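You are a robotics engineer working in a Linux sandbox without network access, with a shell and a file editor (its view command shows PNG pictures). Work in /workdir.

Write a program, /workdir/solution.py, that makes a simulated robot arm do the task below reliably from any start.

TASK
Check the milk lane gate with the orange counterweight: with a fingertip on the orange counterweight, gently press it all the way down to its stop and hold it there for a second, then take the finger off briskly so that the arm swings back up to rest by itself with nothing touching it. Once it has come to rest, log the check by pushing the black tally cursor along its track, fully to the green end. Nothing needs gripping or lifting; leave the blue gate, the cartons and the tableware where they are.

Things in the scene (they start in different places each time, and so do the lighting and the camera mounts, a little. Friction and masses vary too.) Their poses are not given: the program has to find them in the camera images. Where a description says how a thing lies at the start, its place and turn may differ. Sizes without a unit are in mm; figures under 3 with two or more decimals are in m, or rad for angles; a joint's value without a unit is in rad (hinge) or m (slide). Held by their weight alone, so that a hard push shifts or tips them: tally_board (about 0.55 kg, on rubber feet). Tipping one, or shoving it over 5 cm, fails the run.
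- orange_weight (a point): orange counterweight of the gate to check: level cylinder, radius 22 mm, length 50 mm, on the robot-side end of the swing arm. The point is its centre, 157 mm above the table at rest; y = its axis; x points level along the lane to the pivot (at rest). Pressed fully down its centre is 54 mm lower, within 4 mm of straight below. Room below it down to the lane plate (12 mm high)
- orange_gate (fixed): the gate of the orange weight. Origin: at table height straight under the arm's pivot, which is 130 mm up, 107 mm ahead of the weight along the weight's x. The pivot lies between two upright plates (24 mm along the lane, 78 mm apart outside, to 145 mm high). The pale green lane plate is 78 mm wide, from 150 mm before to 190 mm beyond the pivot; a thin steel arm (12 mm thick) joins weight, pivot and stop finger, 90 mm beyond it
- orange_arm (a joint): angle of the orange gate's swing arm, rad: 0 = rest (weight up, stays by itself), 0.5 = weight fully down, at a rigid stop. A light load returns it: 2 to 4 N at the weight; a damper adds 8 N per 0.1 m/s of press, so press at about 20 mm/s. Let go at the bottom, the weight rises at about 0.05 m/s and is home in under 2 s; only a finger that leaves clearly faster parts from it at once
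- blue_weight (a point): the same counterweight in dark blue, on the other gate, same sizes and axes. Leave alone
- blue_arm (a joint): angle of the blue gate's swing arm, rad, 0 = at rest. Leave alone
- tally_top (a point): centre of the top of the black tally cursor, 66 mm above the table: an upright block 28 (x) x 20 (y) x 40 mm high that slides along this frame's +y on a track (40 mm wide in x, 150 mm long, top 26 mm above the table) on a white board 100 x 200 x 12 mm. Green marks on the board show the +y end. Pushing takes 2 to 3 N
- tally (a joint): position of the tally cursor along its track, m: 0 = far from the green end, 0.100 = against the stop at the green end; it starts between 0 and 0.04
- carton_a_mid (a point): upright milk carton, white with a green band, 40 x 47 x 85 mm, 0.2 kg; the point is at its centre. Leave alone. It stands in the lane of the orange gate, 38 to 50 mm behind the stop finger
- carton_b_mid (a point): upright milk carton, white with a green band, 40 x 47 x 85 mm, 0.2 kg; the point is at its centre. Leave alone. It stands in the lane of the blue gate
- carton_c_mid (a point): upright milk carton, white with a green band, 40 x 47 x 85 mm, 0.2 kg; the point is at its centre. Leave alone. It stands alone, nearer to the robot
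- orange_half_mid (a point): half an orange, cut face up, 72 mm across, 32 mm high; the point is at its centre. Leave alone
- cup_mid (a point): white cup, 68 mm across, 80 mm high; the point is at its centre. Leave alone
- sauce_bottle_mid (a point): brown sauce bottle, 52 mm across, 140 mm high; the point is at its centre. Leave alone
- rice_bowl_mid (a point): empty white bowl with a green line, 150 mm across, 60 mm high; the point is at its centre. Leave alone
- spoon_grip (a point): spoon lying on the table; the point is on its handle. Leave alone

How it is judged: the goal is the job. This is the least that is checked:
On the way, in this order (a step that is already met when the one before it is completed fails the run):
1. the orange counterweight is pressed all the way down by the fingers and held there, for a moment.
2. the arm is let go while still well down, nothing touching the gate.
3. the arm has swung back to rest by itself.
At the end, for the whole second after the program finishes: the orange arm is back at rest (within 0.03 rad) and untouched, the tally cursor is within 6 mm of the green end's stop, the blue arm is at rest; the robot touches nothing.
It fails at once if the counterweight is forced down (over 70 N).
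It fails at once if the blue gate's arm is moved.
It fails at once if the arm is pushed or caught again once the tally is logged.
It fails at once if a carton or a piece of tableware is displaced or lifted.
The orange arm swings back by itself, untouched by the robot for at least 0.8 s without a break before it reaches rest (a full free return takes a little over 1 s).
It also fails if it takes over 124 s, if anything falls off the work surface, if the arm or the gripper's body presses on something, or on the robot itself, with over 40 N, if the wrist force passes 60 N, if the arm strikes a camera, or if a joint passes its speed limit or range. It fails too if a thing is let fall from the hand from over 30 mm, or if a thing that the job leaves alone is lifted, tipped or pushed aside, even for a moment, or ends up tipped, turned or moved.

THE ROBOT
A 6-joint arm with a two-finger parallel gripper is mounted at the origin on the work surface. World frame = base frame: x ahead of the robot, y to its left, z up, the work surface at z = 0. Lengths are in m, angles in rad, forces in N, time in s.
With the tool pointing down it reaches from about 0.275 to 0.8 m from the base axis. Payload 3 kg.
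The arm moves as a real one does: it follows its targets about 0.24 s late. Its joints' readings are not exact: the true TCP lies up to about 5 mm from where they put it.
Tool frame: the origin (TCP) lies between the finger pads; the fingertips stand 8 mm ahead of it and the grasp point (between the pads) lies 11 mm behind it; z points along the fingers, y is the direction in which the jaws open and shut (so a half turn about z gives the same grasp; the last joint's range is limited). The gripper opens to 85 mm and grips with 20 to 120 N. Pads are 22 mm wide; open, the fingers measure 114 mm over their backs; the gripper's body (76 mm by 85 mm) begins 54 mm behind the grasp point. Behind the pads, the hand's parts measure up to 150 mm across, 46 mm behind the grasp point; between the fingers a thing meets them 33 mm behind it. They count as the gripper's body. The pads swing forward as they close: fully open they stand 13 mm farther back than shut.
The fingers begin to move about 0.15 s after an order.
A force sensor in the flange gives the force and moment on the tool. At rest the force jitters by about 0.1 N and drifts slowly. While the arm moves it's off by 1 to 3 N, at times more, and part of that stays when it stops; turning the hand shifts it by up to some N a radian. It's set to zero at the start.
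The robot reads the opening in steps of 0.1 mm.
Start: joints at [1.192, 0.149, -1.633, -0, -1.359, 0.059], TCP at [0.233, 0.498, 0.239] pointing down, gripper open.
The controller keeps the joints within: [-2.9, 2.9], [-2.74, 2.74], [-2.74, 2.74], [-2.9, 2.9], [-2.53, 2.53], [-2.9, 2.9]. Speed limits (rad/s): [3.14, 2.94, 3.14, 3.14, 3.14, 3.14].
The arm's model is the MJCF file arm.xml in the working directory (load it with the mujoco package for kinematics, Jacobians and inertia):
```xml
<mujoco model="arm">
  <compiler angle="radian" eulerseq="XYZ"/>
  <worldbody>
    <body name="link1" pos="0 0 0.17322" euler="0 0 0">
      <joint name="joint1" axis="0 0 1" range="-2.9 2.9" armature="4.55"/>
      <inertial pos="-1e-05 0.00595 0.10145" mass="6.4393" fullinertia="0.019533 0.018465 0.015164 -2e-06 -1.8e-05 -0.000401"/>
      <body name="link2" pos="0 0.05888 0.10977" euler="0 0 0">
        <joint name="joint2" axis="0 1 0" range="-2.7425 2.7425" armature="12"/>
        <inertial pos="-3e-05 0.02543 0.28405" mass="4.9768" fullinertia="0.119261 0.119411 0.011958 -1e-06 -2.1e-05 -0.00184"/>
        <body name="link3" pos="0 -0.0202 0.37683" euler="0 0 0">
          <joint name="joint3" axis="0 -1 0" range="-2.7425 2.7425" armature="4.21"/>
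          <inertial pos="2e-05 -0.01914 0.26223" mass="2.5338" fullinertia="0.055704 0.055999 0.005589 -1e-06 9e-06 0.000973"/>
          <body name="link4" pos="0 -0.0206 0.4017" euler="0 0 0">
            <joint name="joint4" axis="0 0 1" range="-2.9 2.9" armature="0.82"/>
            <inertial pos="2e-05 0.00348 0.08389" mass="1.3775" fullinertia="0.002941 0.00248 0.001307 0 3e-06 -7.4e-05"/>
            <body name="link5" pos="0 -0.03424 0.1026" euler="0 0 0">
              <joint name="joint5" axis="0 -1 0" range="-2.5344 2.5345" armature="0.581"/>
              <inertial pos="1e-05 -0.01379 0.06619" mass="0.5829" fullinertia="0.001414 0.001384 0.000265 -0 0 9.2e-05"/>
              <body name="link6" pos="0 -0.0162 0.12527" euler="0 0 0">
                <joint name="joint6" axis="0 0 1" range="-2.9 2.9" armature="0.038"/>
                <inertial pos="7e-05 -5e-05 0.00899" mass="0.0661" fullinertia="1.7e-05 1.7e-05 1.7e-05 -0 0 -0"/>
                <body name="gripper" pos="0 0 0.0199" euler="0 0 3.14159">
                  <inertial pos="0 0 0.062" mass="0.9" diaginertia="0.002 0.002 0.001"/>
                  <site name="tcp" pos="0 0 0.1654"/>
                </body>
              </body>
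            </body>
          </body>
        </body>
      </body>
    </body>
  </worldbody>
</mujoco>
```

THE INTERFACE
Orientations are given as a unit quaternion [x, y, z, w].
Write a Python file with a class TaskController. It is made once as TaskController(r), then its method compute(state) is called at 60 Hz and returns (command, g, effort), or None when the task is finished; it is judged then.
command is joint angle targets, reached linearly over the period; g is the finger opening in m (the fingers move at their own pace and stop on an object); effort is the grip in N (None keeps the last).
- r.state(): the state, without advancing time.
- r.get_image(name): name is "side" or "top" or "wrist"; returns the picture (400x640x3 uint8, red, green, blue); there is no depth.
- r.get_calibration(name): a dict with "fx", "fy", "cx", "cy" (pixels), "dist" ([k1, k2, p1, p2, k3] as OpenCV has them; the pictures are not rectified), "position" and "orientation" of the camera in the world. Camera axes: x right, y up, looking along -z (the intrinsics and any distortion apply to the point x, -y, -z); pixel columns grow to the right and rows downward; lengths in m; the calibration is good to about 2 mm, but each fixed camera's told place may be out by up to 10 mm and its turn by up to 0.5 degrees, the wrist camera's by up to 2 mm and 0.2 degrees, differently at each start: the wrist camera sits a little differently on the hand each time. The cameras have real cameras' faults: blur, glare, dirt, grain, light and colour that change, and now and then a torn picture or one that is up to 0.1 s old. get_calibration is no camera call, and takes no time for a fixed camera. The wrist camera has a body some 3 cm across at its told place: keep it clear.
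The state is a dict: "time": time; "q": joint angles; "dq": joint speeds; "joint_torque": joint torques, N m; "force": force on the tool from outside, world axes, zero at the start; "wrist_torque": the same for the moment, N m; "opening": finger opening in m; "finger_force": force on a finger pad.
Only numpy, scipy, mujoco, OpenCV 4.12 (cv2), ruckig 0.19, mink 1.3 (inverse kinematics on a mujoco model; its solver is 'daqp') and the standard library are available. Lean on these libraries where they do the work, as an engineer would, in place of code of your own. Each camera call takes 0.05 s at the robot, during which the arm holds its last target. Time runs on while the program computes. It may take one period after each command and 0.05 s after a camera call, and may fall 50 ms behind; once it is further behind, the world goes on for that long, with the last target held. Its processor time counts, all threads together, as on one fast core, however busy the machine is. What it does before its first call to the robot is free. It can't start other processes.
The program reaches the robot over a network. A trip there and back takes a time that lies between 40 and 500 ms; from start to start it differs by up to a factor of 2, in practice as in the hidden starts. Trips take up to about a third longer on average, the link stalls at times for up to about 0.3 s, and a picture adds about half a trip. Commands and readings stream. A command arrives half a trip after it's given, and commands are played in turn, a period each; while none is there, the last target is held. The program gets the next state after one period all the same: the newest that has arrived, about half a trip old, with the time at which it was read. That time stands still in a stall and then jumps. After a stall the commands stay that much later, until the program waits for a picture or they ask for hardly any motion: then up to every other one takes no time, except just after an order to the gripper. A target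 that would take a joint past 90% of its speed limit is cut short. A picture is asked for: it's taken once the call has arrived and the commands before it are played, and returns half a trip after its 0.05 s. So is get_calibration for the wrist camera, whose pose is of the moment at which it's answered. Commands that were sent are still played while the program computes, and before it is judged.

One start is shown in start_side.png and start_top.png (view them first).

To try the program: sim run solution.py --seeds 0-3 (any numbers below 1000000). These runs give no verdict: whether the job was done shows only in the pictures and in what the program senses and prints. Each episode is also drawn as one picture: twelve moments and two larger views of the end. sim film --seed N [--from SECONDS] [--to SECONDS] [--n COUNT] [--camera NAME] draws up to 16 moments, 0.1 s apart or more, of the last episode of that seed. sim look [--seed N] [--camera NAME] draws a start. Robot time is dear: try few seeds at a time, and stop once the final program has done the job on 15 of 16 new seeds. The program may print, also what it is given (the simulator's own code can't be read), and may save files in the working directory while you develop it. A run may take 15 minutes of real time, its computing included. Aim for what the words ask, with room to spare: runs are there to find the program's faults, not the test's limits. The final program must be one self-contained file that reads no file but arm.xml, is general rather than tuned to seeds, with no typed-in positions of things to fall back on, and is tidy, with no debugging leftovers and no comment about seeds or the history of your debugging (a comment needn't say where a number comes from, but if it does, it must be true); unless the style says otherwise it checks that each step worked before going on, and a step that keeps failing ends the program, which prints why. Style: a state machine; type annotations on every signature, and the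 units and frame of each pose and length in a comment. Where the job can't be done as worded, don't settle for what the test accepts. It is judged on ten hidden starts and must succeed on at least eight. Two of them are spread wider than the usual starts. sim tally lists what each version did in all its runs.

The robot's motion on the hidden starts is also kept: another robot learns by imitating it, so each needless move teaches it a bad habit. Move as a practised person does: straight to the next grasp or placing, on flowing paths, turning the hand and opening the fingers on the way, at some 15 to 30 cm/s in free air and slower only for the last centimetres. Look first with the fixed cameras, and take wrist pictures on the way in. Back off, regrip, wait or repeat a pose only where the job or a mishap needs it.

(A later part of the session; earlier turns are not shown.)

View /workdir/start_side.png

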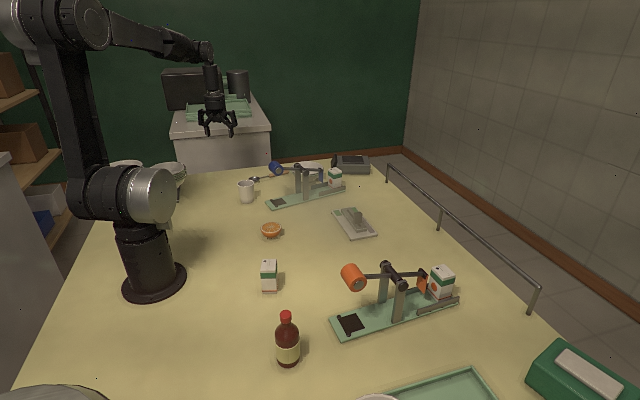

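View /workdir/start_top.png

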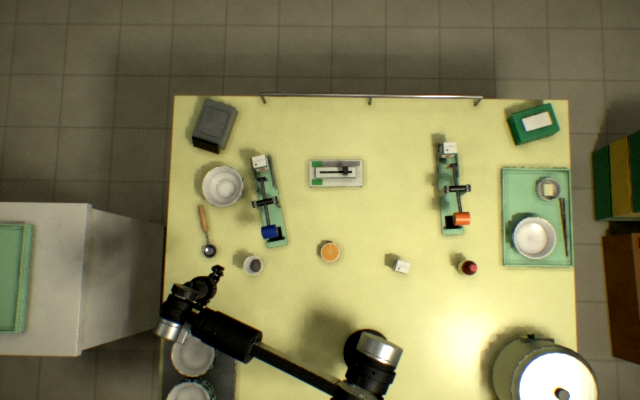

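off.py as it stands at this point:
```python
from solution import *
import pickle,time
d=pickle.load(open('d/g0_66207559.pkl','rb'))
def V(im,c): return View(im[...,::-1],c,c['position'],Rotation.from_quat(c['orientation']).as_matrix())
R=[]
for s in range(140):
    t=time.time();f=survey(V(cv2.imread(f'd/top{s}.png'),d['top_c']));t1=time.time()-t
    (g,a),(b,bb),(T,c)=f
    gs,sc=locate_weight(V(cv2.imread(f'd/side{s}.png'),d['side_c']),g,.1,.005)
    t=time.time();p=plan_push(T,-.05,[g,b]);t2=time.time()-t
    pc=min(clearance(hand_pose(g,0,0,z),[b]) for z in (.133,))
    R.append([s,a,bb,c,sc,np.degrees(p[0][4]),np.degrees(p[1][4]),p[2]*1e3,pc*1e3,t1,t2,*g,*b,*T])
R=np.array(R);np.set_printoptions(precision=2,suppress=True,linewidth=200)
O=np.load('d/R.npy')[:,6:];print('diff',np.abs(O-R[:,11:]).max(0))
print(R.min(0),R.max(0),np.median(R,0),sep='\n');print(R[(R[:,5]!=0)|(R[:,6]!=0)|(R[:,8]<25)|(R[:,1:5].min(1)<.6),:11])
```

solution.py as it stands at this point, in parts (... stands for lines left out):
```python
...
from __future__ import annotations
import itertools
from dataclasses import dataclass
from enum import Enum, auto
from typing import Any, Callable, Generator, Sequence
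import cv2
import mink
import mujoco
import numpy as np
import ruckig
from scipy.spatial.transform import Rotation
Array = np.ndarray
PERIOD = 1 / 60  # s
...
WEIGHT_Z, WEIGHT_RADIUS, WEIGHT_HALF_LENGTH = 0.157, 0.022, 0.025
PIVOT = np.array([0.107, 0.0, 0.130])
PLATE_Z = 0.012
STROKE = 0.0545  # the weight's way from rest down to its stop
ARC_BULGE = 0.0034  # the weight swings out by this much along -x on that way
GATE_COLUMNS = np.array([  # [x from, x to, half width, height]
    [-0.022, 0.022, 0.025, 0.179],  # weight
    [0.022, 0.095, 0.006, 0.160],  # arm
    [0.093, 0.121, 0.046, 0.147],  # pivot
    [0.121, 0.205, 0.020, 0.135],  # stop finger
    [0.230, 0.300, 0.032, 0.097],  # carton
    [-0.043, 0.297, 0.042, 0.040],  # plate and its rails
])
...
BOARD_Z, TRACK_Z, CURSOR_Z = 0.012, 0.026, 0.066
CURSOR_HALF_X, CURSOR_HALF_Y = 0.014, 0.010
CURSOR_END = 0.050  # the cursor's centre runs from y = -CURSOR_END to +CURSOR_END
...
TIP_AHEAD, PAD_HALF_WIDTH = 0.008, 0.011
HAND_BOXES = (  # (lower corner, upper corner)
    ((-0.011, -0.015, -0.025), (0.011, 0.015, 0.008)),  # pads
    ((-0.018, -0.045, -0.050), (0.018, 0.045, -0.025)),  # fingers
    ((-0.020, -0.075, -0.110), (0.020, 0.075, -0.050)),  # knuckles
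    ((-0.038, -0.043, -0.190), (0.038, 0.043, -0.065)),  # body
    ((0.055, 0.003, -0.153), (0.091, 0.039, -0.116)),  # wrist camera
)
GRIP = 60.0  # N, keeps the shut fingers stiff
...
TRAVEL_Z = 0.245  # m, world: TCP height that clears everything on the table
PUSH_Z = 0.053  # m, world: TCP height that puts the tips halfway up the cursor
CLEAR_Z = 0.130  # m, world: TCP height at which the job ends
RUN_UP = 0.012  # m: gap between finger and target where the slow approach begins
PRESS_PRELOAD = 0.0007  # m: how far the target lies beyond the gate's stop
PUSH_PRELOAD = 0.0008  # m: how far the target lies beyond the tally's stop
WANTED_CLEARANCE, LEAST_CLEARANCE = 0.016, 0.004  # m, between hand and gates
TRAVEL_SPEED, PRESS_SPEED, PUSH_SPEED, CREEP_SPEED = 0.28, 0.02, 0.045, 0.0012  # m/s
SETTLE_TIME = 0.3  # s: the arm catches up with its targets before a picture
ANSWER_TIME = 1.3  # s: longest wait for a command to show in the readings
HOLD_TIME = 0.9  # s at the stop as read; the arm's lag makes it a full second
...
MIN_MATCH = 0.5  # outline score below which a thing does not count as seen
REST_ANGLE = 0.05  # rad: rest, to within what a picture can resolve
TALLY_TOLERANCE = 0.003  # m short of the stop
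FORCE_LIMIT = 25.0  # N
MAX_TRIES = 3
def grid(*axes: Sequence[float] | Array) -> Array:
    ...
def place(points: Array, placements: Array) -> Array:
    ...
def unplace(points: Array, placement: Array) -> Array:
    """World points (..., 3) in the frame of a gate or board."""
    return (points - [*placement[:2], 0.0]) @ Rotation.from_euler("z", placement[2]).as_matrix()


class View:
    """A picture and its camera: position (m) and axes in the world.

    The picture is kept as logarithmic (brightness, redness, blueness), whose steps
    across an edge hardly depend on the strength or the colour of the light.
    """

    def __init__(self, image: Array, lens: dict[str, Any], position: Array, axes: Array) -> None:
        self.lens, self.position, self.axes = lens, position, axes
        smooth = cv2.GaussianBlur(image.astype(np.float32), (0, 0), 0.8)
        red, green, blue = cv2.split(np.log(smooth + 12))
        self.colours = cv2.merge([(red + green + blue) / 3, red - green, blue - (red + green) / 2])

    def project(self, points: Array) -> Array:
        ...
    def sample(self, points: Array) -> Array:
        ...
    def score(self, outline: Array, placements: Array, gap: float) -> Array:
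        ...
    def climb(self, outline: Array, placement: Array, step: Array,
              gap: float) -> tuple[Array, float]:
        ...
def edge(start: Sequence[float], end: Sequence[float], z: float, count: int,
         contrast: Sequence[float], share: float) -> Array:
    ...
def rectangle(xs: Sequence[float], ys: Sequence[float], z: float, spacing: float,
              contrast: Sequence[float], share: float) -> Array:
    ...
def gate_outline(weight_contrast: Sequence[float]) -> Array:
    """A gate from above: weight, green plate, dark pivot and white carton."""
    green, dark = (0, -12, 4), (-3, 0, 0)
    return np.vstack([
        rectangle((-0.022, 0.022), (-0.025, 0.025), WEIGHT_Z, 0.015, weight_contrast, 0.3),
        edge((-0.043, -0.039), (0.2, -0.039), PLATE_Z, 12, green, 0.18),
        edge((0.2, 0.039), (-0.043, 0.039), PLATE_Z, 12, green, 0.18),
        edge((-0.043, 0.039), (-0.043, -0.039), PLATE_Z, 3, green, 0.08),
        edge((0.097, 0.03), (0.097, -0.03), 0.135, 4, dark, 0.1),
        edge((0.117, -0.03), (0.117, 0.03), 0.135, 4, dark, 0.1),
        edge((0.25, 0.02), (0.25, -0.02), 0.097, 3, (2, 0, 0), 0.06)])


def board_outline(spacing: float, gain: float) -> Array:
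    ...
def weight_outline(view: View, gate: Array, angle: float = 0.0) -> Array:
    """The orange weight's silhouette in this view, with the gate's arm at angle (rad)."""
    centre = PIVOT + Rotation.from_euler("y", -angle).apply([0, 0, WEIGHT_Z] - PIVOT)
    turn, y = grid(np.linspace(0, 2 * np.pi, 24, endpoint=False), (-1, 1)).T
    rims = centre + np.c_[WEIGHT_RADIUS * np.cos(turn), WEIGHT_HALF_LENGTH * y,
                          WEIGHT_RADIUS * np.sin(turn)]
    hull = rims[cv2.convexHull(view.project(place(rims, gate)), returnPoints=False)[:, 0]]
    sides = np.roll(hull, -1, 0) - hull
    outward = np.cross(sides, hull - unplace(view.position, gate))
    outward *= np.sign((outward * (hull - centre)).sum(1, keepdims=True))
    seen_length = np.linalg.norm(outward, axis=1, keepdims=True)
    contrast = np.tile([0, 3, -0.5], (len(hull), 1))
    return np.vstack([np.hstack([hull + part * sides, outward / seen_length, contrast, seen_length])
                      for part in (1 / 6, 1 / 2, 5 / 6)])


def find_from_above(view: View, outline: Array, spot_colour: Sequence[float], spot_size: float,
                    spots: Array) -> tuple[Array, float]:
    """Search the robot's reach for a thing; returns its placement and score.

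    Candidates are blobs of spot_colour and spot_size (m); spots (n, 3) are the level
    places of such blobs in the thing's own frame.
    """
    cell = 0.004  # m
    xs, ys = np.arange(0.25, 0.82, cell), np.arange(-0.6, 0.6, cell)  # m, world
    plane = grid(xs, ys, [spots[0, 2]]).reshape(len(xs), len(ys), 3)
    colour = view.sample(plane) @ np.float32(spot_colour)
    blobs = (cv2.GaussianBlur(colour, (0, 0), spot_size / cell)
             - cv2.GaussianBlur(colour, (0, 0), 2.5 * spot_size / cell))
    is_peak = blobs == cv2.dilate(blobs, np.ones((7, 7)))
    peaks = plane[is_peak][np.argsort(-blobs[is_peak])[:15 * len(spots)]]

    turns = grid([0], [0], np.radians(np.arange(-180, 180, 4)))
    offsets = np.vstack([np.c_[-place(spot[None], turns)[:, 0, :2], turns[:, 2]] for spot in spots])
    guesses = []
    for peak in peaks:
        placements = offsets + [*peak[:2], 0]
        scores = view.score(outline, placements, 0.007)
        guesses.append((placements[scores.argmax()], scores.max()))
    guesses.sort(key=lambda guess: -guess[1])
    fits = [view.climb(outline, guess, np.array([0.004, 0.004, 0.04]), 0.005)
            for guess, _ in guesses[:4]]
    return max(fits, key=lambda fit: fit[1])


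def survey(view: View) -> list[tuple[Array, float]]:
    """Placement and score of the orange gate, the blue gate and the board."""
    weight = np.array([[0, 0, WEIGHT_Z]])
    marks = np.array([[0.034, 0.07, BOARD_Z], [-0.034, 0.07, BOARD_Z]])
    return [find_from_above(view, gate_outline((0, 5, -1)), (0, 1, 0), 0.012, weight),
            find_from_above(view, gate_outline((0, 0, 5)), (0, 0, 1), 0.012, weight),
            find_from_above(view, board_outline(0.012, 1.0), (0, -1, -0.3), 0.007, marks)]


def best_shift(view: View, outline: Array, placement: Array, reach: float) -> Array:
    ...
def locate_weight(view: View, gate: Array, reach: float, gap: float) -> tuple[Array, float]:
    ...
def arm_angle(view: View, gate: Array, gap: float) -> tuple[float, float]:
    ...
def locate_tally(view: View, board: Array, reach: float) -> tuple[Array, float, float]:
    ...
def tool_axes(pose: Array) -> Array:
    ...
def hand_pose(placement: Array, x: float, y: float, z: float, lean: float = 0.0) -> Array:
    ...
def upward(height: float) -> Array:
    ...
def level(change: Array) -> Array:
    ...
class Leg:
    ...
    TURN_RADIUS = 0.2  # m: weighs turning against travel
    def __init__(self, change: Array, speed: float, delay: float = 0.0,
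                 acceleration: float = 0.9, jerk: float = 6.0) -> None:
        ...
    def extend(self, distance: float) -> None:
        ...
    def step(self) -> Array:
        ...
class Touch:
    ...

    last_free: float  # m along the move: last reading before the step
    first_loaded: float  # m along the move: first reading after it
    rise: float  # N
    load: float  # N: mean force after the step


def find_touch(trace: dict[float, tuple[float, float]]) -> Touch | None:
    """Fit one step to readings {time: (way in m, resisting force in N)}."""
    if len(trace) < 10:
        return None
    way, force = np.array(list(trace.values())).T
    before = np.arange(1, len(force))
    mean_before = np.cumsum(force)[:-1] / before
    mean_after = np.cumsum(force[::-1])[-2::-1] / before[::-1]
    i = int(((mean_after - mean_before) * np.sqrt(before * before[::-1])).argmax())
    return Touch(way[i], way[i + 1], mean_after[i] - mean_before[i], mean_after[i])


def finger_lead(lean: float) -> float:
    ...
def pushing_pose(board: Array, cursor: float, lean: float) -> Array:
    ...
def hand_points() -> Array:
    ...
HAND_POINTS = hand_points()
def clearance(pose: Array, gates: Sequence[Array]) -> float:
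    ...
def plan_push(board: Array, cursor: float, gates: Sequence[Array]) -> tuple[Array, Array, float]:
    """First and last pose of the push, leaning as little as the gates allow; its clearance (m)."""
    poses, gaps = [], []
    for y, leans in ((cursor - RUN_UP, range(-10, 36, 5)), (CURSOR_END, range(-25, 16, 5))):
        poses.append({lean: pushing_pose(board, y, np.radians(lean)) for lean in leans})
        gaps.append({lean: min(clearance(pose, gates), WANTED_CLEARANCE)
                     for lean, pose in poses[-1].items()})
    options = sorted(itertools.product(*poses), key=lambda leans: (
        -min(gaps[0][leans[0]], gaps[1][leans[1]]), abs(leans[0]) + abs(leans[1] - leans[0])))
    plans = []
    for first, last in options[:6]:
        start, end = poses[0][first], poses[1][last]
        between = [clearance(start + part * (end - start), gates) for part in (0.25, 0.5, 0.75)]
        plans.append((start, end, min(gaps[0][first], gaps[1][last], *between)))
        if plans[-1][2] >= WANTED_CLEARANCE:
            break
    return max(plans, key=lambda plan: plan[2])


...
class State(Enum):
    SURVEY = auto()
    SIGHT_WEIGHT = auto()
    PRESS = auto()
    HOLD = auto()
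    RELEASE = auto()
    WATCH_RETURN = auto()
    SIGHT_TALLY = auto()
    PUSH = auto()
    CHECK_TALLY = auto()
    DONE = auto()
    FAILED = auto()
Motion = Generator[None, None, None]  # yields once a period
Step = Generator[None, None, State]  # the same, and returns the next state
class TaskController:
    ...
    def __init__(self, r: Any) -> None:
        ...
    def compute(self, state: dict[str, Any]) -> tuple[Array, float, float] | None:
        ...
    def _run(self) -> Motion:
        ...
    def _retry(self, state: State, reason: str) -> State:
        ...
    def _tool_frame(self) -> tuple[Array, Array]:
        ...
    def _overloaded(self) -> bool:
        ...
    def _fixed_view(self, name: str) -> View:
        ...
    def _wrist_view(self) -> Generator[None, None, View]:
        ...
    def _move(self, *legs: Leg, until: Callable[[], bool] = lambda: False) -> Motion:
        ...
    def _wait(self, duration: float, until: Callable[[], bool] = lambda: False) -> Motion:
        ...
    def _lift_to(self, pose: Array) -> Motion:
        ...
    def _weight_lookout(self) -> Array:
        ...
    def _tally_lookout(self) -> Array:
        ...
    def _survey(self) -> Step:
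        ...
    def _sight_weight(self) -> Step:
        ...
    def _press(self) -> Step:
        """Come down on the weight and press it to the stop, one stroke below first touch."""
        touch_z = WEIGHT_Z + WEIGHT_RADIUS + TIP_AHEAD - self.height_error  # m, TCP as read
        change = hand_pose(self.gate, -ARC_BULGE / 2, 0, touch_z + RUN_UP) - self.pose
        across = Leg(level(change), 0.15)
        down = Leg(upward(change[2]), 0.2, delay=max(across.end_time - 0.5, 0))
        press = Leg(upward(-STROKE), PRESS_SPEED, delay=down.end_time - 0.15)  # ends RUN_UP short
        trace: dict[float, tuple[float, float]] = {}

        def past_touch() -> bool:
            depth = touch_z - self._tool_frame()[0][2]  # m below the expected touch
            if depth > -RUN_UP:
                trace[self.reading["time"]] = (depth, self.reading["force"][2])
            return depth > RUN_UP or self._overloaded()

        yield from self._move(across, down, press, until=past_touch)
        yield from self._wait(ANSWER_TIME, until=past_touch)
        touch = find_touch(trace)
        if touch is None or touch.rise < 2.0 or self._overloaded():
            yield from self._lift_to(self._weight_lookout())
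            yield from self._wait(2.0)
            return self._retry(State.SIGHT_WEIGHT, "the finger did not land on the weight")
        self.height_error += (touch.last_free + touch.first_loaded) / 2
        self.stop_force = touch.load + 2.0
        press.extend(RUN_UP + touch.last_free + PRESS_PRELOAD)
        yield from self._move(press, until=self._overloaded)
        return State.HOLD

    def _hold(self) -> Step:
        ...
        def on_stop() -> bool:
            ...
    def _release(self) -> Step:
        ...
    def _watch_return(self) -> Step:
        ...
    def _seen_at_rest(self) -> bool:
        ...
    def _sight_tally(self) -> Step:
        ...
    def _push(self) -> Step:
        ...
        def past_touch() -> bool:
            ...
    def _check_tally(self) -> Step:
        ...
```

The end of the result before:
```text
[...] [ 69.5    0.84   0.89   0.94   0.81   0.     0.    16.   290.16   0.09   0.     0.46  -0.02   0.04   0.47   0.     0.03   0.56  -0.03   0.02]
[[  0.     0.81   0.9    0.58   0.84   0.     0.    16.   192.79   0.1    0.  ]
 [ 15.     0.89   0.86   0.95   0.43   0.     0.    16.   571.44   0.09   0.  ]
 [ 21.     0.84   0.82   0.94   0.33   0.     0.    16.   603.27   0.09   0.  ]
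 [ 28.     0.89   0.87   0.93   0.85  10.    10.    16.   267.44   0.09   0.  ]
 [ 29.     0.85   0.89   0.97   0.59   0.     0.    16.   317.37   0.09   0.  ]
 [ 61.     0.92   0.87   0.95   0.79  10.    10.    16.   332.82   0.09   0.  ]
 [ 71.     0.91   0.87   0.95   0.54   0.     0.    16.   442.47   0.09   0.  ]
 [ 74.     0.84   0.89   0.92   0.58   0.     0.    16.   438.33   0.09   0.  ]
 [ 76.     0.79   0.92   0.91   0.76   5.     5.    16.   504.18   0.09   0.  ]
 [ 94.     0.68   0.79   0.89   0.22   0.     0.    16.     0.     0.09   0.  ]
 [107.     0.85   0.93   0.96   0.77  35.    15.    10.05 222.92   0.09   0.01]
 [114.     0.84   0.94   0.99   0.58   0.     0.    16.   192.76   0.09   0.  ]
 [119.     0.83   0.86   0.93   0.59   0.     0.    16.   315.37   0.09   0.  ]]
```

```bash
cd /workdir; cat > o2.py <<'E'
from solution import *
import pickle
d=pickle.load(open('d/g0_66207559.pkl','rb'))
def V(im,c): return View(im[...,::-1],c,c['position'],Rotation.from_quat(c['orientation']).as_matrix())
T=[np.hstack([cv2.resize(cv2.imread(f'd/top{s}.png')[90:290,200:520],None,fx=2,fy=2),cv2.imread(f'd/side{s}.png')]) for s in (94,107,21,15)]
cv2.imwrite('d/m.png',np.vstack(T))
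v=V(cv2.imread('d/top94.png'),d['top_c'])
o=gate_outline((0,5,-1))
for y in np.arange(.2,.4,.04):
  print(v.climb(o,best_shift(v,o,np.array([.44,y,-.35]),.04),np.array([.004,.004,.04]),.005))
E
python o2.py
```

View /workdir/d/m.png

```text
(array([ 0.4765  ,  0.225875, -0.375   ]), 0.15404326546928715)
(array([ 0.4355,  0.2985, -0.405 ]), 0.4294963065641076)
(array([ 0.43575 ,  0.298375, -0.4025  ]), 0.4314717651615013)
(array([ 0.4405 ,  0.32175, -0.3325 ]), 0.5016289143449059)
(array([ 0.4405 ,  0.32175, -0.3325 ]), 0.5016289143449059)
```

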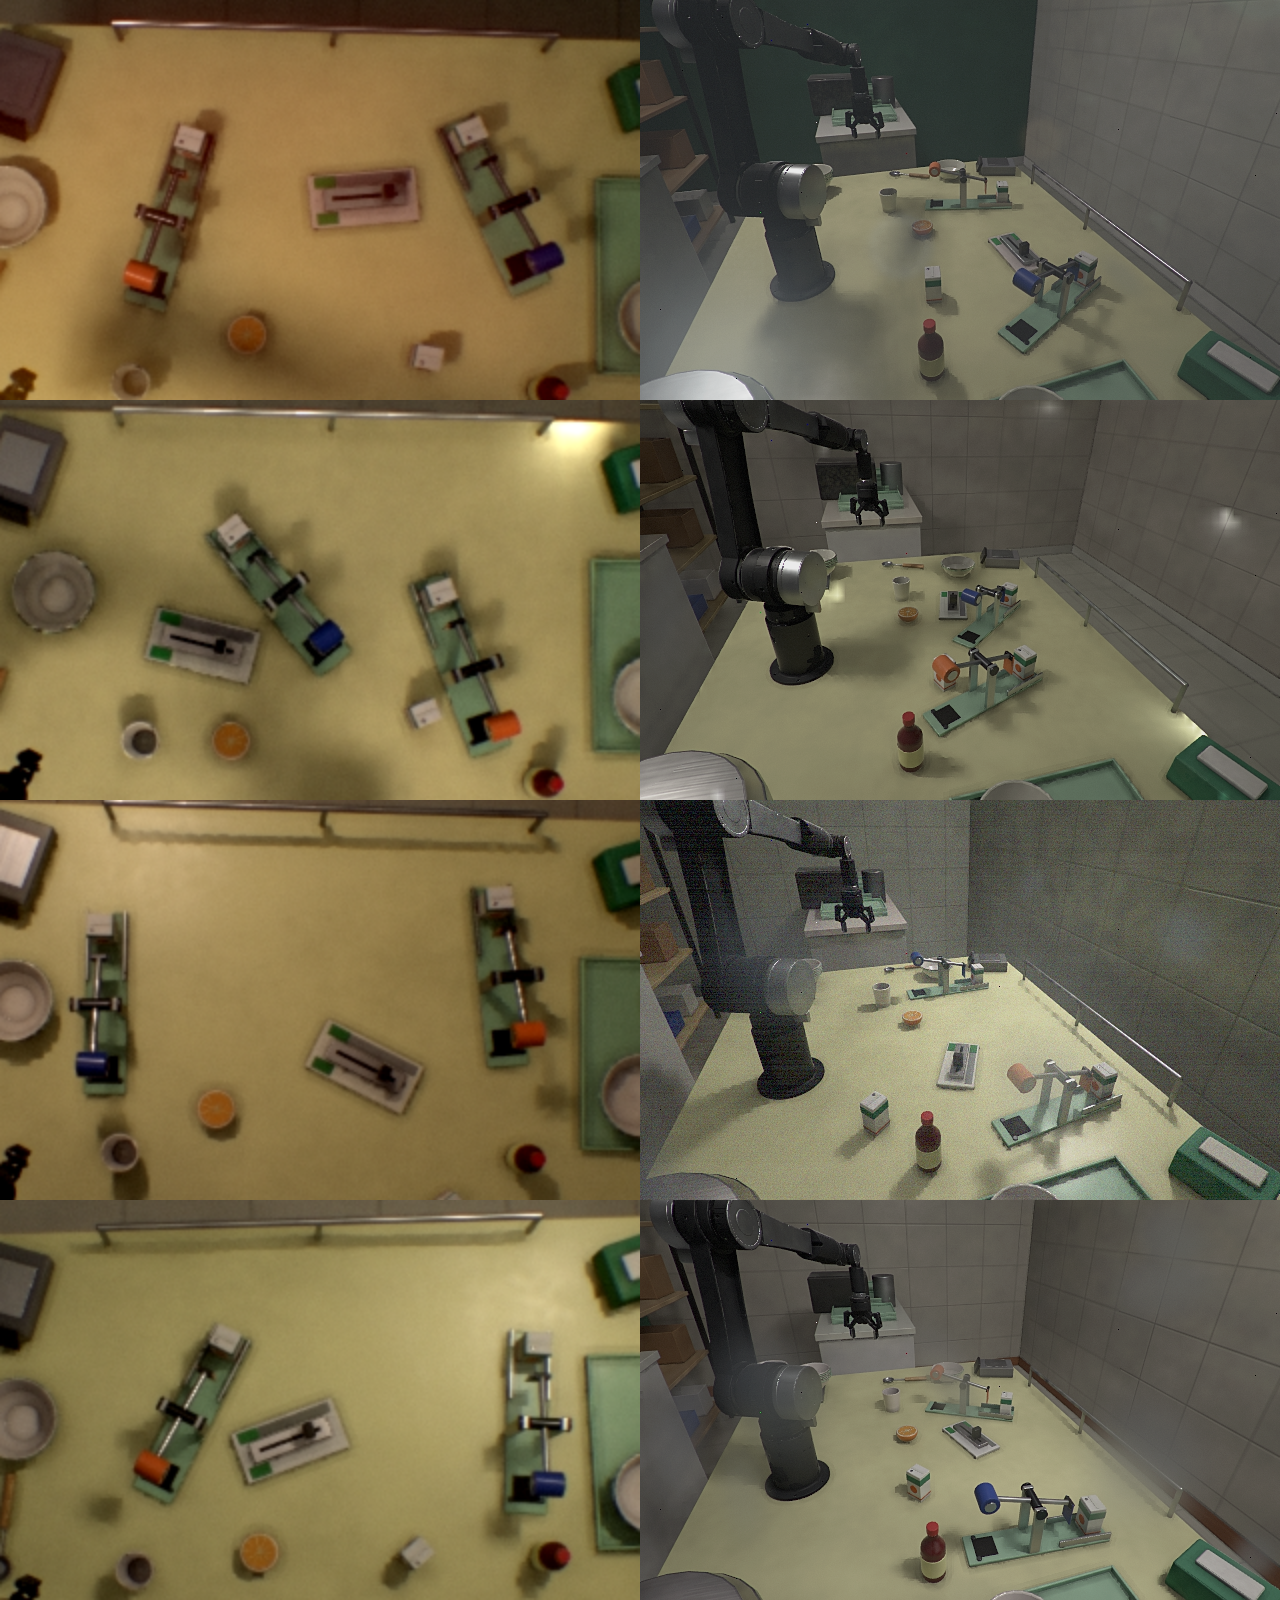

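```bash
cd /workdir; cat > o3.py <<'E'
import solution as S
from solution import *
import pickle,sys
from multiprocessing import Pool
cv2.setNumThreads(1)
d=pickle.load(open('d/g0_66207559.pkl','rb'));c=d['top_c']
O=np.load('d/R.npy')[:,6:];O[94,:3]=[.4405,.322,-.333]
IM=[cv2.imread(f'd/top{s}.png')[...,::-1] for s in range(140)]
def V(im,k):
    v=View(im,c,c['position'],Rotation.from_quat(c['orientation']).as_matrix())
    sm=cv2.GaussianBlur(im.astype(np.float32),(0,0),.8)
    if k:
        r,g,b=cv2.split(np.log(sm+np.float32(k*sm.mean()))*np.float32(1+k*.7));v.colours=cv2.merge([(r+g+b)/3,r-g,b-(r+g)/2])
    return v
def fits(view, outline, spot_colour, spot_size, spots):
    cell=.004;xs, ys = np.arange(0.25, 0.82, cell), np.arange(-0.6, 0.6, cell)
    plane = grid(xs, ys, [spots[0, 2]]).reshape(len(xs), len(ys), 3)
    colour = view.sample(plane) @ np.float32(spot_colour)
    blobs = (cv2.GaussianBlur(colour, (0, 0), spot_size / cell)- cv2.GaussianBlur(colour, (0, 0), 2.5 * spot_size / cell))
    is_peak = blobs == cv2.dilate(blobs, np.ones((7, 7)))
    peaks = plane[is_peak][np.argsort(-blobs[is_peak])[:15 * len(spots)]]
    turns = grid([0], [0], np.radians(np.arange(-180, 180, 4)))
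    offsets = np.vstack([np.c_[-place(spot[None], turns)[:, 0, :2], turns[:, 2]] for spot in spots]);G=[]
    for peak in peaks:
        P = offsets + [*peak[:2], 0];s = view.score(outline, P, 0.007);G.append((P[s.argmax()], s.max()))
    G.sort(key=lambda g:-g[1]);return [view.climb(outline,g,np.array([.004,.004,.04]),.005) for g,_ in G[:5]]
def run(a):
    k,wc,gr=a;out=[]
    def go(wc):
        o=gate_outline(wc);o[o[:,7]==-12,6:9]=gr;return o
    w=np.array([[0,0,WEIGHT_Z]]);mk=np.array([[0.034, 0.07, BOARD_Z], [-0.034, 0.07, BOARD_Z]])
    for s in range(140):
        v=V(IM[s],k);row=[]
        for F,t in zip((fits(v,go(wc),(0,1,0),.012,w),fits(v,go((0,0,5)),(0,0,1),.012,w),fits(v,board_outline(.012,1),(0,-1,-.3),.007,mk)),O[s].reshape(3,3)):
            ok=[np.linalg.norm(p[:2]-t[:2])<.025 and abs(p[2]-t[2])<.3 for p,_ in F]
            tr=max([f[1] for f,o in zip(F,ok) if o]+[0]);row+=[tr,tr-max([f[1] for f,o in zip(F,ok) if not o]+[0])]
        out.append(row)
    out=np.array(out);return a,out.min(0).round(2),np.percentile(out,3,axis=0).round(2),out[:,1].argmin()
for r in Pool(4).map(run,[(k,wc,gr) for k in (0,.6,1.5) for wc in ((0,5,-1),(1,5,-2)) for gr in ((0,-12,4),(-1,-8,8),(-2,-10,5))]): print(*r)
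E
OMP_NUM_THREADS=1 python o3.py
```

```text
(0, (0, 5, -1), (0, -12, 4)) [ 0.   -0.68  0.61  0.09  0.58  0.14] [0.69 0.18 0.69 0.23 0.83 0.4 ] 94
(0, (0, 5, -1), (-1, -8, 8)) [ 0.   -0.67  0.65  0.07  0.58  0.14] [0.72 0.14 0.73 0.23 0.83 0.4 ] 94
(0, (0, 5, -1), (-2, -10, 5)) [ 0.45 -0.24  0.67  0.08  0.58  0.14] [0.72 0.14 0.74 0.24 0.83 0.4 ] 94
(0, (1, 5, -2), (0, -12, 4)) [0.58 0.03 0.61 0.09 0.58 0.14] [0.72 0.2  0.69 0.23 0.83 0.4 ] 94
(0, (1, 5, -2), (-1, -8, 8)) [0.63 0.07 0.65 0.07 0.58 0.14] [0.74 0.21 0.73 0.23 0.83 0.4 ] 94
(0, (1, 5, -2), (-2, -10, 5)) [ 0.46 -0.11  0.67  0.08  0.58  0.14] [0.75 0.22 0.74 0.24 0.83 0.4 ] 94
(0.6, (0, 5, -1), (0, -12, 4)) [ 0.62 -0.01  0.65  0.12  0.61  0.19] [0.74 0.16 0.73 0.21 0.85 0.42] 94
(0.6, (0, 5, -1), (-1, -8, 8)) [0.65 0.04 0.72 0.09 0.61 0.19] [0.76 0.14 0.76 0.22 0.85 0.42] 94
(0.6, (0, 5, -1), (-2, -10, 5)) [0.64 0.03 0.73 0.11 0.61 0.19] [0.76 0.16 0.76 0.21 0.85 0.42] 94
(0.6, (1, 5, -2), (0, -12, 4)) [0.64 0.14 0.65 0.12 0.61 0.19] [0.74 0.26 0.73 0.21 0.85 0.42] 39
(0.6, (1, 5, -2), (-1, -8, 8)) [0.66 0.16 0.72 0.09 0.61 0.19] [0.77 0.25 0.76 0.22 0.85 0.42] 39
(0.6, (1, 5, -2), (-2, -10, 5)) [0.65 0.15 0.73 0.11 0.61 0.19] [0.77 0.24 0.76 0.21 0.85 0.42] 39
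(1.5, (0, 5, -1), (0, -12, 4)) [0.62 0.17 0.69 0.13 0.59 0.2 ] [0.73 0.21 0.73 0.24 0.83 0.44] 92
(1.5, (0, 5, -1), (-1, -8, 8)) [0.64 0.17 0.74 0.1  0.59 0.2 ] [0.76 0.18 0.76 0.2  0.83 0.44] 37
(1.5, (0, 5, -1), (-2, -10, 5)) [0.63 0.17 0.73 0.13 0.59 0.2 ] [0.76 0.19 0.76 0.2  0.83 0.44] 42
(1.5, (1, 5, -2), (0, -12, 4)) [0.63 0.2  0.69 0.13 0.59 0.2 ] [0.73 0.29 0.73 0.24 0.83 0.44] 39
(1.5, (1, 5, -2), (-1, -8, 8)) [0.66 0.2  0.74 0.1  0.59 0.2 ] [0.76 0.28 0.76 0.2  0.83 0.44] 39
(1.5, (1, 5, -2), (-2, -10, 5)) [0.65 0.18 0.73 0.13 0.59 0.2 ] [0.76 0.28 0.76 0.2  0.83 0.44] 39
```

```bash
cd /workdir; python - <<'E'
s=open('solution.py').read()
def rep(a,b):
    global s
    assert s.count(a)==1,a
    s=s.replace(a,b)
rep('''    The picture is kept as logarithmic (brightness, redness, blueness), whose steps
    across an edge hardly depend on the strength or the colour of the light.''','''    The picture is kept as logarithmic (brightness, redness, blueness), whose steps across
    an edge depend little on the light.  Adding the mean first tames glare on dark parts.''')
rep("np.log(smooth + 12))","1.7 * np.log(smooth + smooth.mean() + 1))")
rep("(0, -12, 4), (-3","(-0.5, -10, 5), (-3")
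rep('''spots: Array) -> tuple[Array, float]:''','''spots: Array, taken: Sequence[Array] = ()) -> tuple[Array, float]:''')
rep('''frame.
    """
    cell''','''frame.  None lies on a placement already taken.
    """
    cell''')
rep('''    peaks = plane[is_peak]''','''    for placement in taken:
        is_peak &= np.linalg.norm(plane[..., :2] - placement[:2], axis=-1) > 0.06
    peaks = plane[is_peak]''')
rep('''    return [find_from_above(view, gate_outline((0, 5, -1)), (0, 1, 0), 0.012, weight),
            find_from_above(view, gate_outline((0, 0, 5)), (0, 0, 1), 0.012, weight),
            find_from_above(view, board_outline(0.012, 1.0), (0, -1, -0.3), 0.007, marks)]''','''    orange = find_from_above(view, gate_outline((1, 5, -2)), (0, 1, 0), 0.012, weight)
    blue = find_from_above(view, gate_outline((0, 0, 5)), (0, 0, 1), 0.012, weight, [orange[0]])
    board = find_from_above(view, board_outline(0.012, 1.0), (0, -1, -0.3), 0.007, marks)
    return [orange, blue, board]''')
rep("[0, 3, -0.5]","[0, 4, -0.7]")
rep("range(-10, 36, 5)","range(-10, 26, 5)")
open('solution.py','w').write(s)
E
python off.py
cat > dev.py <<'E'
import sys; sys.path.insert(0,'/workdir')
import solution as S, numpy as np, pickle
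np.set_printoptions(precision=4,suppress=True,linewidth=200)
PICS=[];EV=[]
vi=S.View.__init__
def init(s,*a): PICS.append(a); vi(s,*a)
S.View.__init__=init
def wrap(n):
    f=getattr(S,n)
    def g(*a):
        r=f(*a); EV.append((n,len(PICS)-1,r))
        if n=='survey': print(n,[round(x[1],2) for x in r],r[0][0],r[2][0])
        elif n=='plan_push': print(n,np.degrees([r[0][4],r[1][4]]),round(r[2],4))
        elif n=='find_touch': print(n,r and np.array(list(vars(r).values())))
        else: print(n,*[np.round(x,4) for x in r])
        return r
    setattr(S,n,g)
for n in 'survey locate_weight arm_angle locate_tally plan_push find_touch'.split(): wrap(n)
class TaskController(S.TaskController):
    log=[]
    def compute(s,st):
        o=super().compute(st)
        s.log.append([st['time'],s.state.value,*s.pose,*s._tool_frame()[0],*st['force']])
        if o is None:
            L=np.array(s.log);n='/workdir/d/r_%.4f.pkl'%EV[0][2][0][0][0]
            print(n,'hold F %.1f'%L[L[:,1]==4,-1].max(initial=0),'push F %.1f'%np.linalg.norm(L[L[:,1]>=8,-3:-1],axis=1).max(initial=0),'dz %.4f'%s.height_error)
            pickle.dump(dict(log=L,pics=PICS,ev=[e for e in EV if e[0]!='find_touch']),open(n,'wb'))
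        return o
E
sim run dev.py --seeds 28,107,94
```

```text
diff [0.04 0.68 0.72 0.01 0.01 0.11 0.   0.   0.01]
[ 0.    0.64  0.7   0.6   0.43  0.    0.    7.82 50.41  0.09  0.    0.34 -0.4  -0.67  0.35 -0.43 -0.61  0.43 -0.36 -0.7 ]
[139.     0.95   0.97   0.98   0.97  25.    15.    16.   633.25   0.1    0.01   0.59   0.48   0.67   0.61   0.43   0.79   0.7    0.4    0.67]
[ 69.5    0.85   0.89   0.93   0.87   0.     0.    16.   294.74   0.09   0.     0.46  -0.02   0.03   0.47   0.     0.04   0.56  -0.03   0.02]
[[  0.     0.82   0.89   0.6    0.87   0.     0.    16.   193.23   0.1    0.  ]
 [ 15.     0.9    0.86   0.95   0.56   0.     0.    16.   571.59   0.09   0.  ]
 [ 21.     0.87   0.85   0.95   0.43   0.     0.    16.   603.74   0.09   0.  ]
 [ 28.     0.9    0.88   0.92   0.92  10.    10.    16.   266.23   0.1    0.  ]
 [ 61.     0.91   0.88   0.95   0.87   5.     5.    16.   334.47   0.09   0.  ]
 [ 76.     0.81   0.91   0.91   0.85   5.     5.    16.   507.11   0.09   0.  ]
 [107.     0.87   0.91   0.95   0.83  25.    15.     7.82 225.09   0.09   0.01]]
seed 28: ran (23.61 s, 0.06 s of it while the program computed)
  peaks (forces smoothed over 0.04 s; joint_speed as a share of its limit): {'wrist_N': 14.83, 'joint_speed': 0.3}
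  printed:
    survey [0.92, 0.91, 0.93] [0.4396 0.0889 0.1621] [ 0.5664  0.2872 -0.0736]
    locate_weight [0.4398 0.0747 0.1621] 0.9076
    locate_weight [0.4434 0.0775 0.1621] 0.7523
    find_touch [0.0024 0.0029 6.3472 7.1527]
    locate_tally [ 0.5681  0.2767 -0.0704] -0.014 0.5973
    arm_angle 0.0 0.9051
    plan_push [0. 0.] 0.016
    find_touch [-0.0041 -0.003   1.304   1.3537]
    locate_tally [ 0.5681  0.291  -0.0786] 0.034 0.223
    CHECK_TALLY: the wrist camera does not show the cursor; trying again
    locate_tally [ 0.5676  0.2909 -0.0886] 0.0348 0.2243
    CHECK_TALLY: the wrist camera does not show the cursor; trying again
    locate_tally [ 0.5676  0.2909 -0.0889] 0.0345 0.2249
    Giving up in CHECK_TALLY: the wrist camera does not show the cursor
    /workdir/d/r_0.4396.pkl hold F 14.5 push F 2.0 dz 0.0026
seed 107: ran (24.33 s, 0.06 s of it while the program computed)
  peaks (forces smoothed over 0.04 s; joint_speed as a share of its limit): {'wrist_N': 10.73, 'joint_speed': 0.36}
  printed:
    survey [0.86, 0.92, 0.95] [ 0.3538 -0.3031  0.3491] [ 0.4998  0.2157 -0.2244]
    locate_weight [ 0.3522 -0.2958  0.3491] 0.8585
    locate_weight [ 0.3578 -0.2942  0.3491] 0.8957
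    find_touch [0.0025 0.0028 6.3069 6.7765]
    locate_tally [ 0.5009  0.2339 -0.2235] -0.0347 0.5805
    arm_angle 0.0 0.8594
    plan_push [15. 15.] 0.016
    find_touch [-0.0054 -0.0042  1.1237  0.4748]
    locate_tally [ 0.5015  0.2353 -0.2141] 0.0498 0.7203
    Gate checked and tally logged
    /workdir/d/r_0.3538.pkl hold F 11.2 push F 2.9 dz 0.0026
seed 94: ran (22.41 s, 0.05 s of it while the program computed)
  peaks (forces smoothed over 0.04 s; joint_speed as a share of its limit): {'wrist_N': 10.87, 'joint_speed': 0.23}
  printed:
    survey [0.69, 0.8, 0.9] [ 0.461   0.3208 -0.2419] [ 0.6302 -0.0616  0.1023]
    locate_weight [ 0.4655  0.3379 -0.2419] 0.7398
    locate_weight [ 0.4621  0.3187 -0.2419] 0.8419
    find_touch [0.0026 0.0029 6.6723 6.6907]
    locate_tally [ 0.6267 -0.0678  0.1148] -0.0387 0.6162
    arm_angle 0.0 0.7477
    plan_push [0. 0.] 0.016
    find_touch [0.0031 0.0039 1.5628 1.9204]
    locate_tally [ 0.6259 -0.0631  0.1129] 0.0495 0.6738
    Gate checked and tally logged
    /workdir/d/r_0.4610.pkl hold F 9.2 push F 3.1 dz 0.0028
seed 28 drawn, picture: /workdir/pics/film_7_28.png
seed 94 drawn, picture: /workdir/pics/film_7_94.png
seed 107 drawn, picture: /workdir/pics/film_7_107.png
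3 run
```

```bash
cd /workdir; cat > show.py <<'E'
from solution import *
import pickle,sys
T=[]
for f in sys.argv[1:]:
    d=pickle.load(open(f'd/r_{f}.pkl','rb'));row=[]
    for n,i,r in d['ev']:
        if n=='locate_tally' or (n=='locate_weight' and i>1):
            v=View(*d['pics'][i]);im=d['pics'][i][0][...,::-1].copy()
            P=weight_outline(v,r[0])[:,:3] if n=='locate_weight' else np.vstack([board_outline(.006,1)[:,:3],rectangle((-.014,.014),(r[1]-.01,r[1]+.01),.066,.004,(0,0,0),1)[:,:3]])
            for p in v.project(place(P,r[0])): cv2.circle(im,tuple(np.int32(p+.5)),1,(255,0,255),-1)
            row.append(im[:320,100:560])
    row=(row+[0*row[0]]*3)[:3];T.append(np.hstack(row))
cv2.imwrite('d/m.png',np.vstack(T))
E
python show.py 0.4396 0.3538 0.4610
cat > pl.py <<'E'
import pickle,sys,numpy as np
for f in sys.argv[1:]:
    d=pickle.load(open(f'd/r_{f}.pkl','rb'));L=d['log'];b,c,_=[e[2] for e in d['ev'] if e[0]=='locate_tally'][0]
    h=np.array([-np.sin(b[2]),np.cos(b[2])]);print(f,c)
    L=L[(L[:,1]>=8)&(L[:,9]<.09)]
    print(' | '.join('%.1f z%.0f %.1f'%((l[7:9]-b[:2])@h*1e3,l[9]*1e3,-l[10:12]@h) for l in L[::2]))
E
python pl.py 0.4396 0.3538 0.4610
```

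View /workdir/d/m.png

```text
0.4396 -0.013999999999999964
-44.0 z82 0.4 | -44.1 z76 -0.3 | -44.2 z73 -0.7 | -44.2 z73 -0.7 | -44.2 z73 -0.7 | -44.2 z71 -0.6 | -44.5 z66 -0.8 | -44.7 z63 -0.8 | -44.8 z60 -0.8 | -44.7 z54 0.0 | -44.7 z53 -0.0 | -44.7 z52 0.1 | -44.9 z51 0.3 | -45.0 z50 1.1 | -44.6 z49 0.8 | -42.9 z48 -0.2 | -41.1 z48 -0.0 | -39.1 z49 -0.3 | -37.0 z49 1.2 | -35.9 z49 1.4 | -35.9 z49 1.4 | -34.3 z49 1.8 | -32.3 z49 1.8 | -30.2 z50 1.3 | -28.2 z50 1.2 | -25.2 z50 0.8 | -25.2 z50 0.8 | -19.6 z50 1.0 | -18.1 z50 1.0 | -16.6 z50 0.9 | -15.1 z50 0.9 | -13.6 z50 1.6 | -13.2 z50 1.6 | -12.8 z50 1.6 | -11.3 z50 1.6 | -9.8 z50 1.9 | -8.3 z50 1.4 | -4.6 z50 1.9 | -3.1 z50 1.4 | -1.6 z50 1.3 | 0.6 z50 1.6 | 2.1 z50 1.7 | 3.6 z50 1.6 | 5.1 z50 1.5 | 6.2 z50 1.9 | 7.7 z50 1.6 | 9.2 z50 1.3 | 10.7 z50 1.3 | 12.6 z50 1.7 | 14.1 z50 1.9 | 15.6 z50 1.8 | 17.1 z50 0.8 | 18.2 z50 1.1 | 19.3 z50 0.9 | 20.7 z50 0.7 | 21.9 z50 1.0 | 23.0 z50 1.0 | 24.2 z50 1.0 | 24.7 z50 1.5 | 25.1 z50 1.6 | 25.4 z50 1.7 | 25.5 z50 1.3 | 25.7 z50 1.5 | 25.7 z50 1.6 | 25.7 z50 1.5 | 25.7 z50 1.4 | 25.7 z50 1.1 | 25.7 z50 1.2 | 25.7 z50 1.0 | 25.7 z50 1.3 | 25.6 z51 -0.5 | 24.8 z52 -0.3 | 23.8 z54 -0.4 | 22.6 z57 -0.1 | 22.6 z57 -0.1 | 21.8 z60 0.1 | 20.7 z64 -0.8
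0.3538 -0.03474999999999998
-69.8 z84 -1.2 | -70.0 z78 -1.8 | -70.2 z73 -1.4 | -70.2 z70 -1.5 | -70.2 z70 -1.5 | -70.3 z67 -1.3 | -70.4 z63 -0.8 | -70.4 z60 -1.1 | -70.3 z58 -0.8 | -69.3 z55 -0.9 | -68.8 z53 -0.7 | -68.3 z52 -0.6 | -68.1 z52 -0.6 | -67.7 z51 -0.8 | -67.0 z50 -0.3 | -65.8 z49 -0.4 | -63.9 z49 0.3 | -62.1 z49 0.4 | -60.2 z49 0.2 | -58.3 z50 0.4 | -55.0 z50 0.3 | -53.2 z50 0.2 | -51.7 z50 0.4 | -50.3 z50 1.1 | -49.9 z50 0.9 | -49.1 z50 1.0 | -47.5 z50 0.8 | -46.0 z50 0.8 | -44.4 z50 0.7 | -41.8 z50 1.1 | -40.3 z50 0.8 | -38.8 z50 1.0 | -36.5 z50 1.1 | -35.0 z50 1.2 | -33.5 z50 0.9 | -32.0 z50 0.9 | -30.8 z50 1.1 | -29.3 z50 0.6 | -27.8 z50 1.0 | -26.3 z50 1.2 | -24.8 z50 1.1 | -24.4 z50 1.0 | -24.4 z50 1.0 | -22.9 z50 1.0 | -21.4 z50 1.2 | -19.9 z50 0.5 | -18.4 z50 0.6 | -14.3 z50 1.0 | -12.8 z50 0.6 | -11.3 z50 0.7 | -9.8 z50 0.7 | -8.3 z50 0.7 | -6.8 z50 0.8 | -5.7 z50 1.0 | -4.5 z50 1.2 | -3.0 z50 0.7 | -1.5 z50 1.1 | -0.0 z50 0.9 | 1.1 z50 0.9 | 2.6 z50 1.4 | 4.1 z50 1.5 | 5.6 z50 1.5 | 7.8 z50 1.1 | 9.3 z50 0.3 | 10.8 z50 0.7 | 12.3 z50 1.0 | 13.5 z50 0.9 | 13.8 z50 1.5 | 15.3 z50 0.5 | 16.8 z50 0.8 | 18.3 z50 0.9 | 20.4 z50 0.8 | 21.6 z50 1.3 | 22.7 z50 1.0 | 23.5 z50 1.4 | 24.6 z50 1.3 | 24.9 z50 1.1 | 25.2 z50 0.8 | 25.3 z50 0.8 | 25.4 z50 0.4 | 25.4 z50 1.0 | 25.4 z50 1.0 | 25.4 z50 0.8 | 25.4 z50 0.8 | 25.4 z50 0.7 | 25.4 z50 0.9 | 25.2 z50 -0.8 | 24.7 z50 -0.9 | 24.4 z51 -1.0 | 23.8 z52 -1.2 | 22.9 z54 -1.1 | 21.8 z57 -1.8 | 20.8 z61 -1.5 | 18.2 z72 -1.2
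0.4610 -0.038749999999999986
-72.9 z89 0.1 | -73.0 z82 0.2 | -73.0 z76 0.5 | -73.0 z73 1.1 | -73.0 z68 0.6 | -72.9 z64 0.2 | -72.9 z61 -0.0 | -72.8 z56 1.0 | -72.7 z55 0.8 | -72.6 z54 0.3 | -72.6 z53 -0.2 | -72.4 z53 0.6 | -71.6 z52 1.0 | -70.4 z51 1.2 | -68.9 z50 0.4 | -66.6 z49 0.6 | -64.6 z49 -0.2 | -62.6 z48 -0.0 | -60.6 z47 0.4 | -59.6 z47 0.4 | -57.7 z46 0.6 | -55.8 z46 1.2 | -54.1 z46 1.8 | -52.5 z47 1.9 | -50.4 z47 2.1 | -48.9 z48 1.5 | -47.3 z48 2.4 | -45.7 z49 1.8 | -45.3 z49 2.0 | -45.3 z49 2.0 | -43.8 z49 2.3 | -42.3 z49 2.0 | -40.7 z50 2.3 | -39.2 z50 2.0 | -35.4 z50 1.1 | -33.9 z50 1.8 | -32.8 z50 2.1 | -32.8 z50 2.1 | -32.0 z50 2.1 | -30.5 z50 2.5 | -29.0 z50 2.1 | -27.5 z50 2.4 | -24.5 z50 2.0 | -23.0 z50 2.0 | -21.5 z50 1.9 | -20.0 z50 1.9 | -17.0 z50 1.8 | -15.5 z50 2.5 | -14.0 z50 1.9 | -13.7 z50 2.1 | -13.3 z50 2.1 | -11.8 z50 2.6 | -10.3 z50 2.2 | -8.8 z50 2.5 | -5.8 z50 1.8 | -4.3 z50 1.3 | -2.8 z50 1.6 | -1.3 z50 1.9 | -1.3 z50 1.9 | -0.2 z50 1.8 | 1.3 z50 2.5 | 2.8 z50 2.4 | 4.3 z50 2.3 | 5.8 z50 2.4 | 7.3 z50 2.0 | 8.8 z50 2.7 | 10.3 z50 2.3 | 11.5 z50 2.4 | 11.8 z50 2.8 | 13.3 z50 2.3 | 14.8 z50 2.1 | 16.3 z50 2.7 | 19.3 z50 2.1 | 20.8 z50 2.1 | 22.3 z50 1.6 | 23.8 z50 2.4 | 27.5 z50 2.2 | 28.7 z50 2.1 | 30.3 z50 1.8 | 31.1 z50 1.9 | 31.7 z50 1.7 | 32.1 z50 2.1 | 32.3 z50 1.7 | 32.5 z50 1.9 | 32.5 z50 1.9 | 32.5 z50 1.9 | 32.9 z50 1.8 | 32.9 z50 1.7 | 32.9 z50 1.6 | 32.9 z50 2.1 | 32.9 z50 1.7 | 32.9 z50 2.0 | 32.9 z50 1.8 | 32.8 z50 0.2 | 32.3 z51 0.3 | 31.0 z52 0.3 | 30.1 z53 0.6 | 29.2 z55 -0.2 | 28.3 z58 0.3 | 27.8 z59 -0.5
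```

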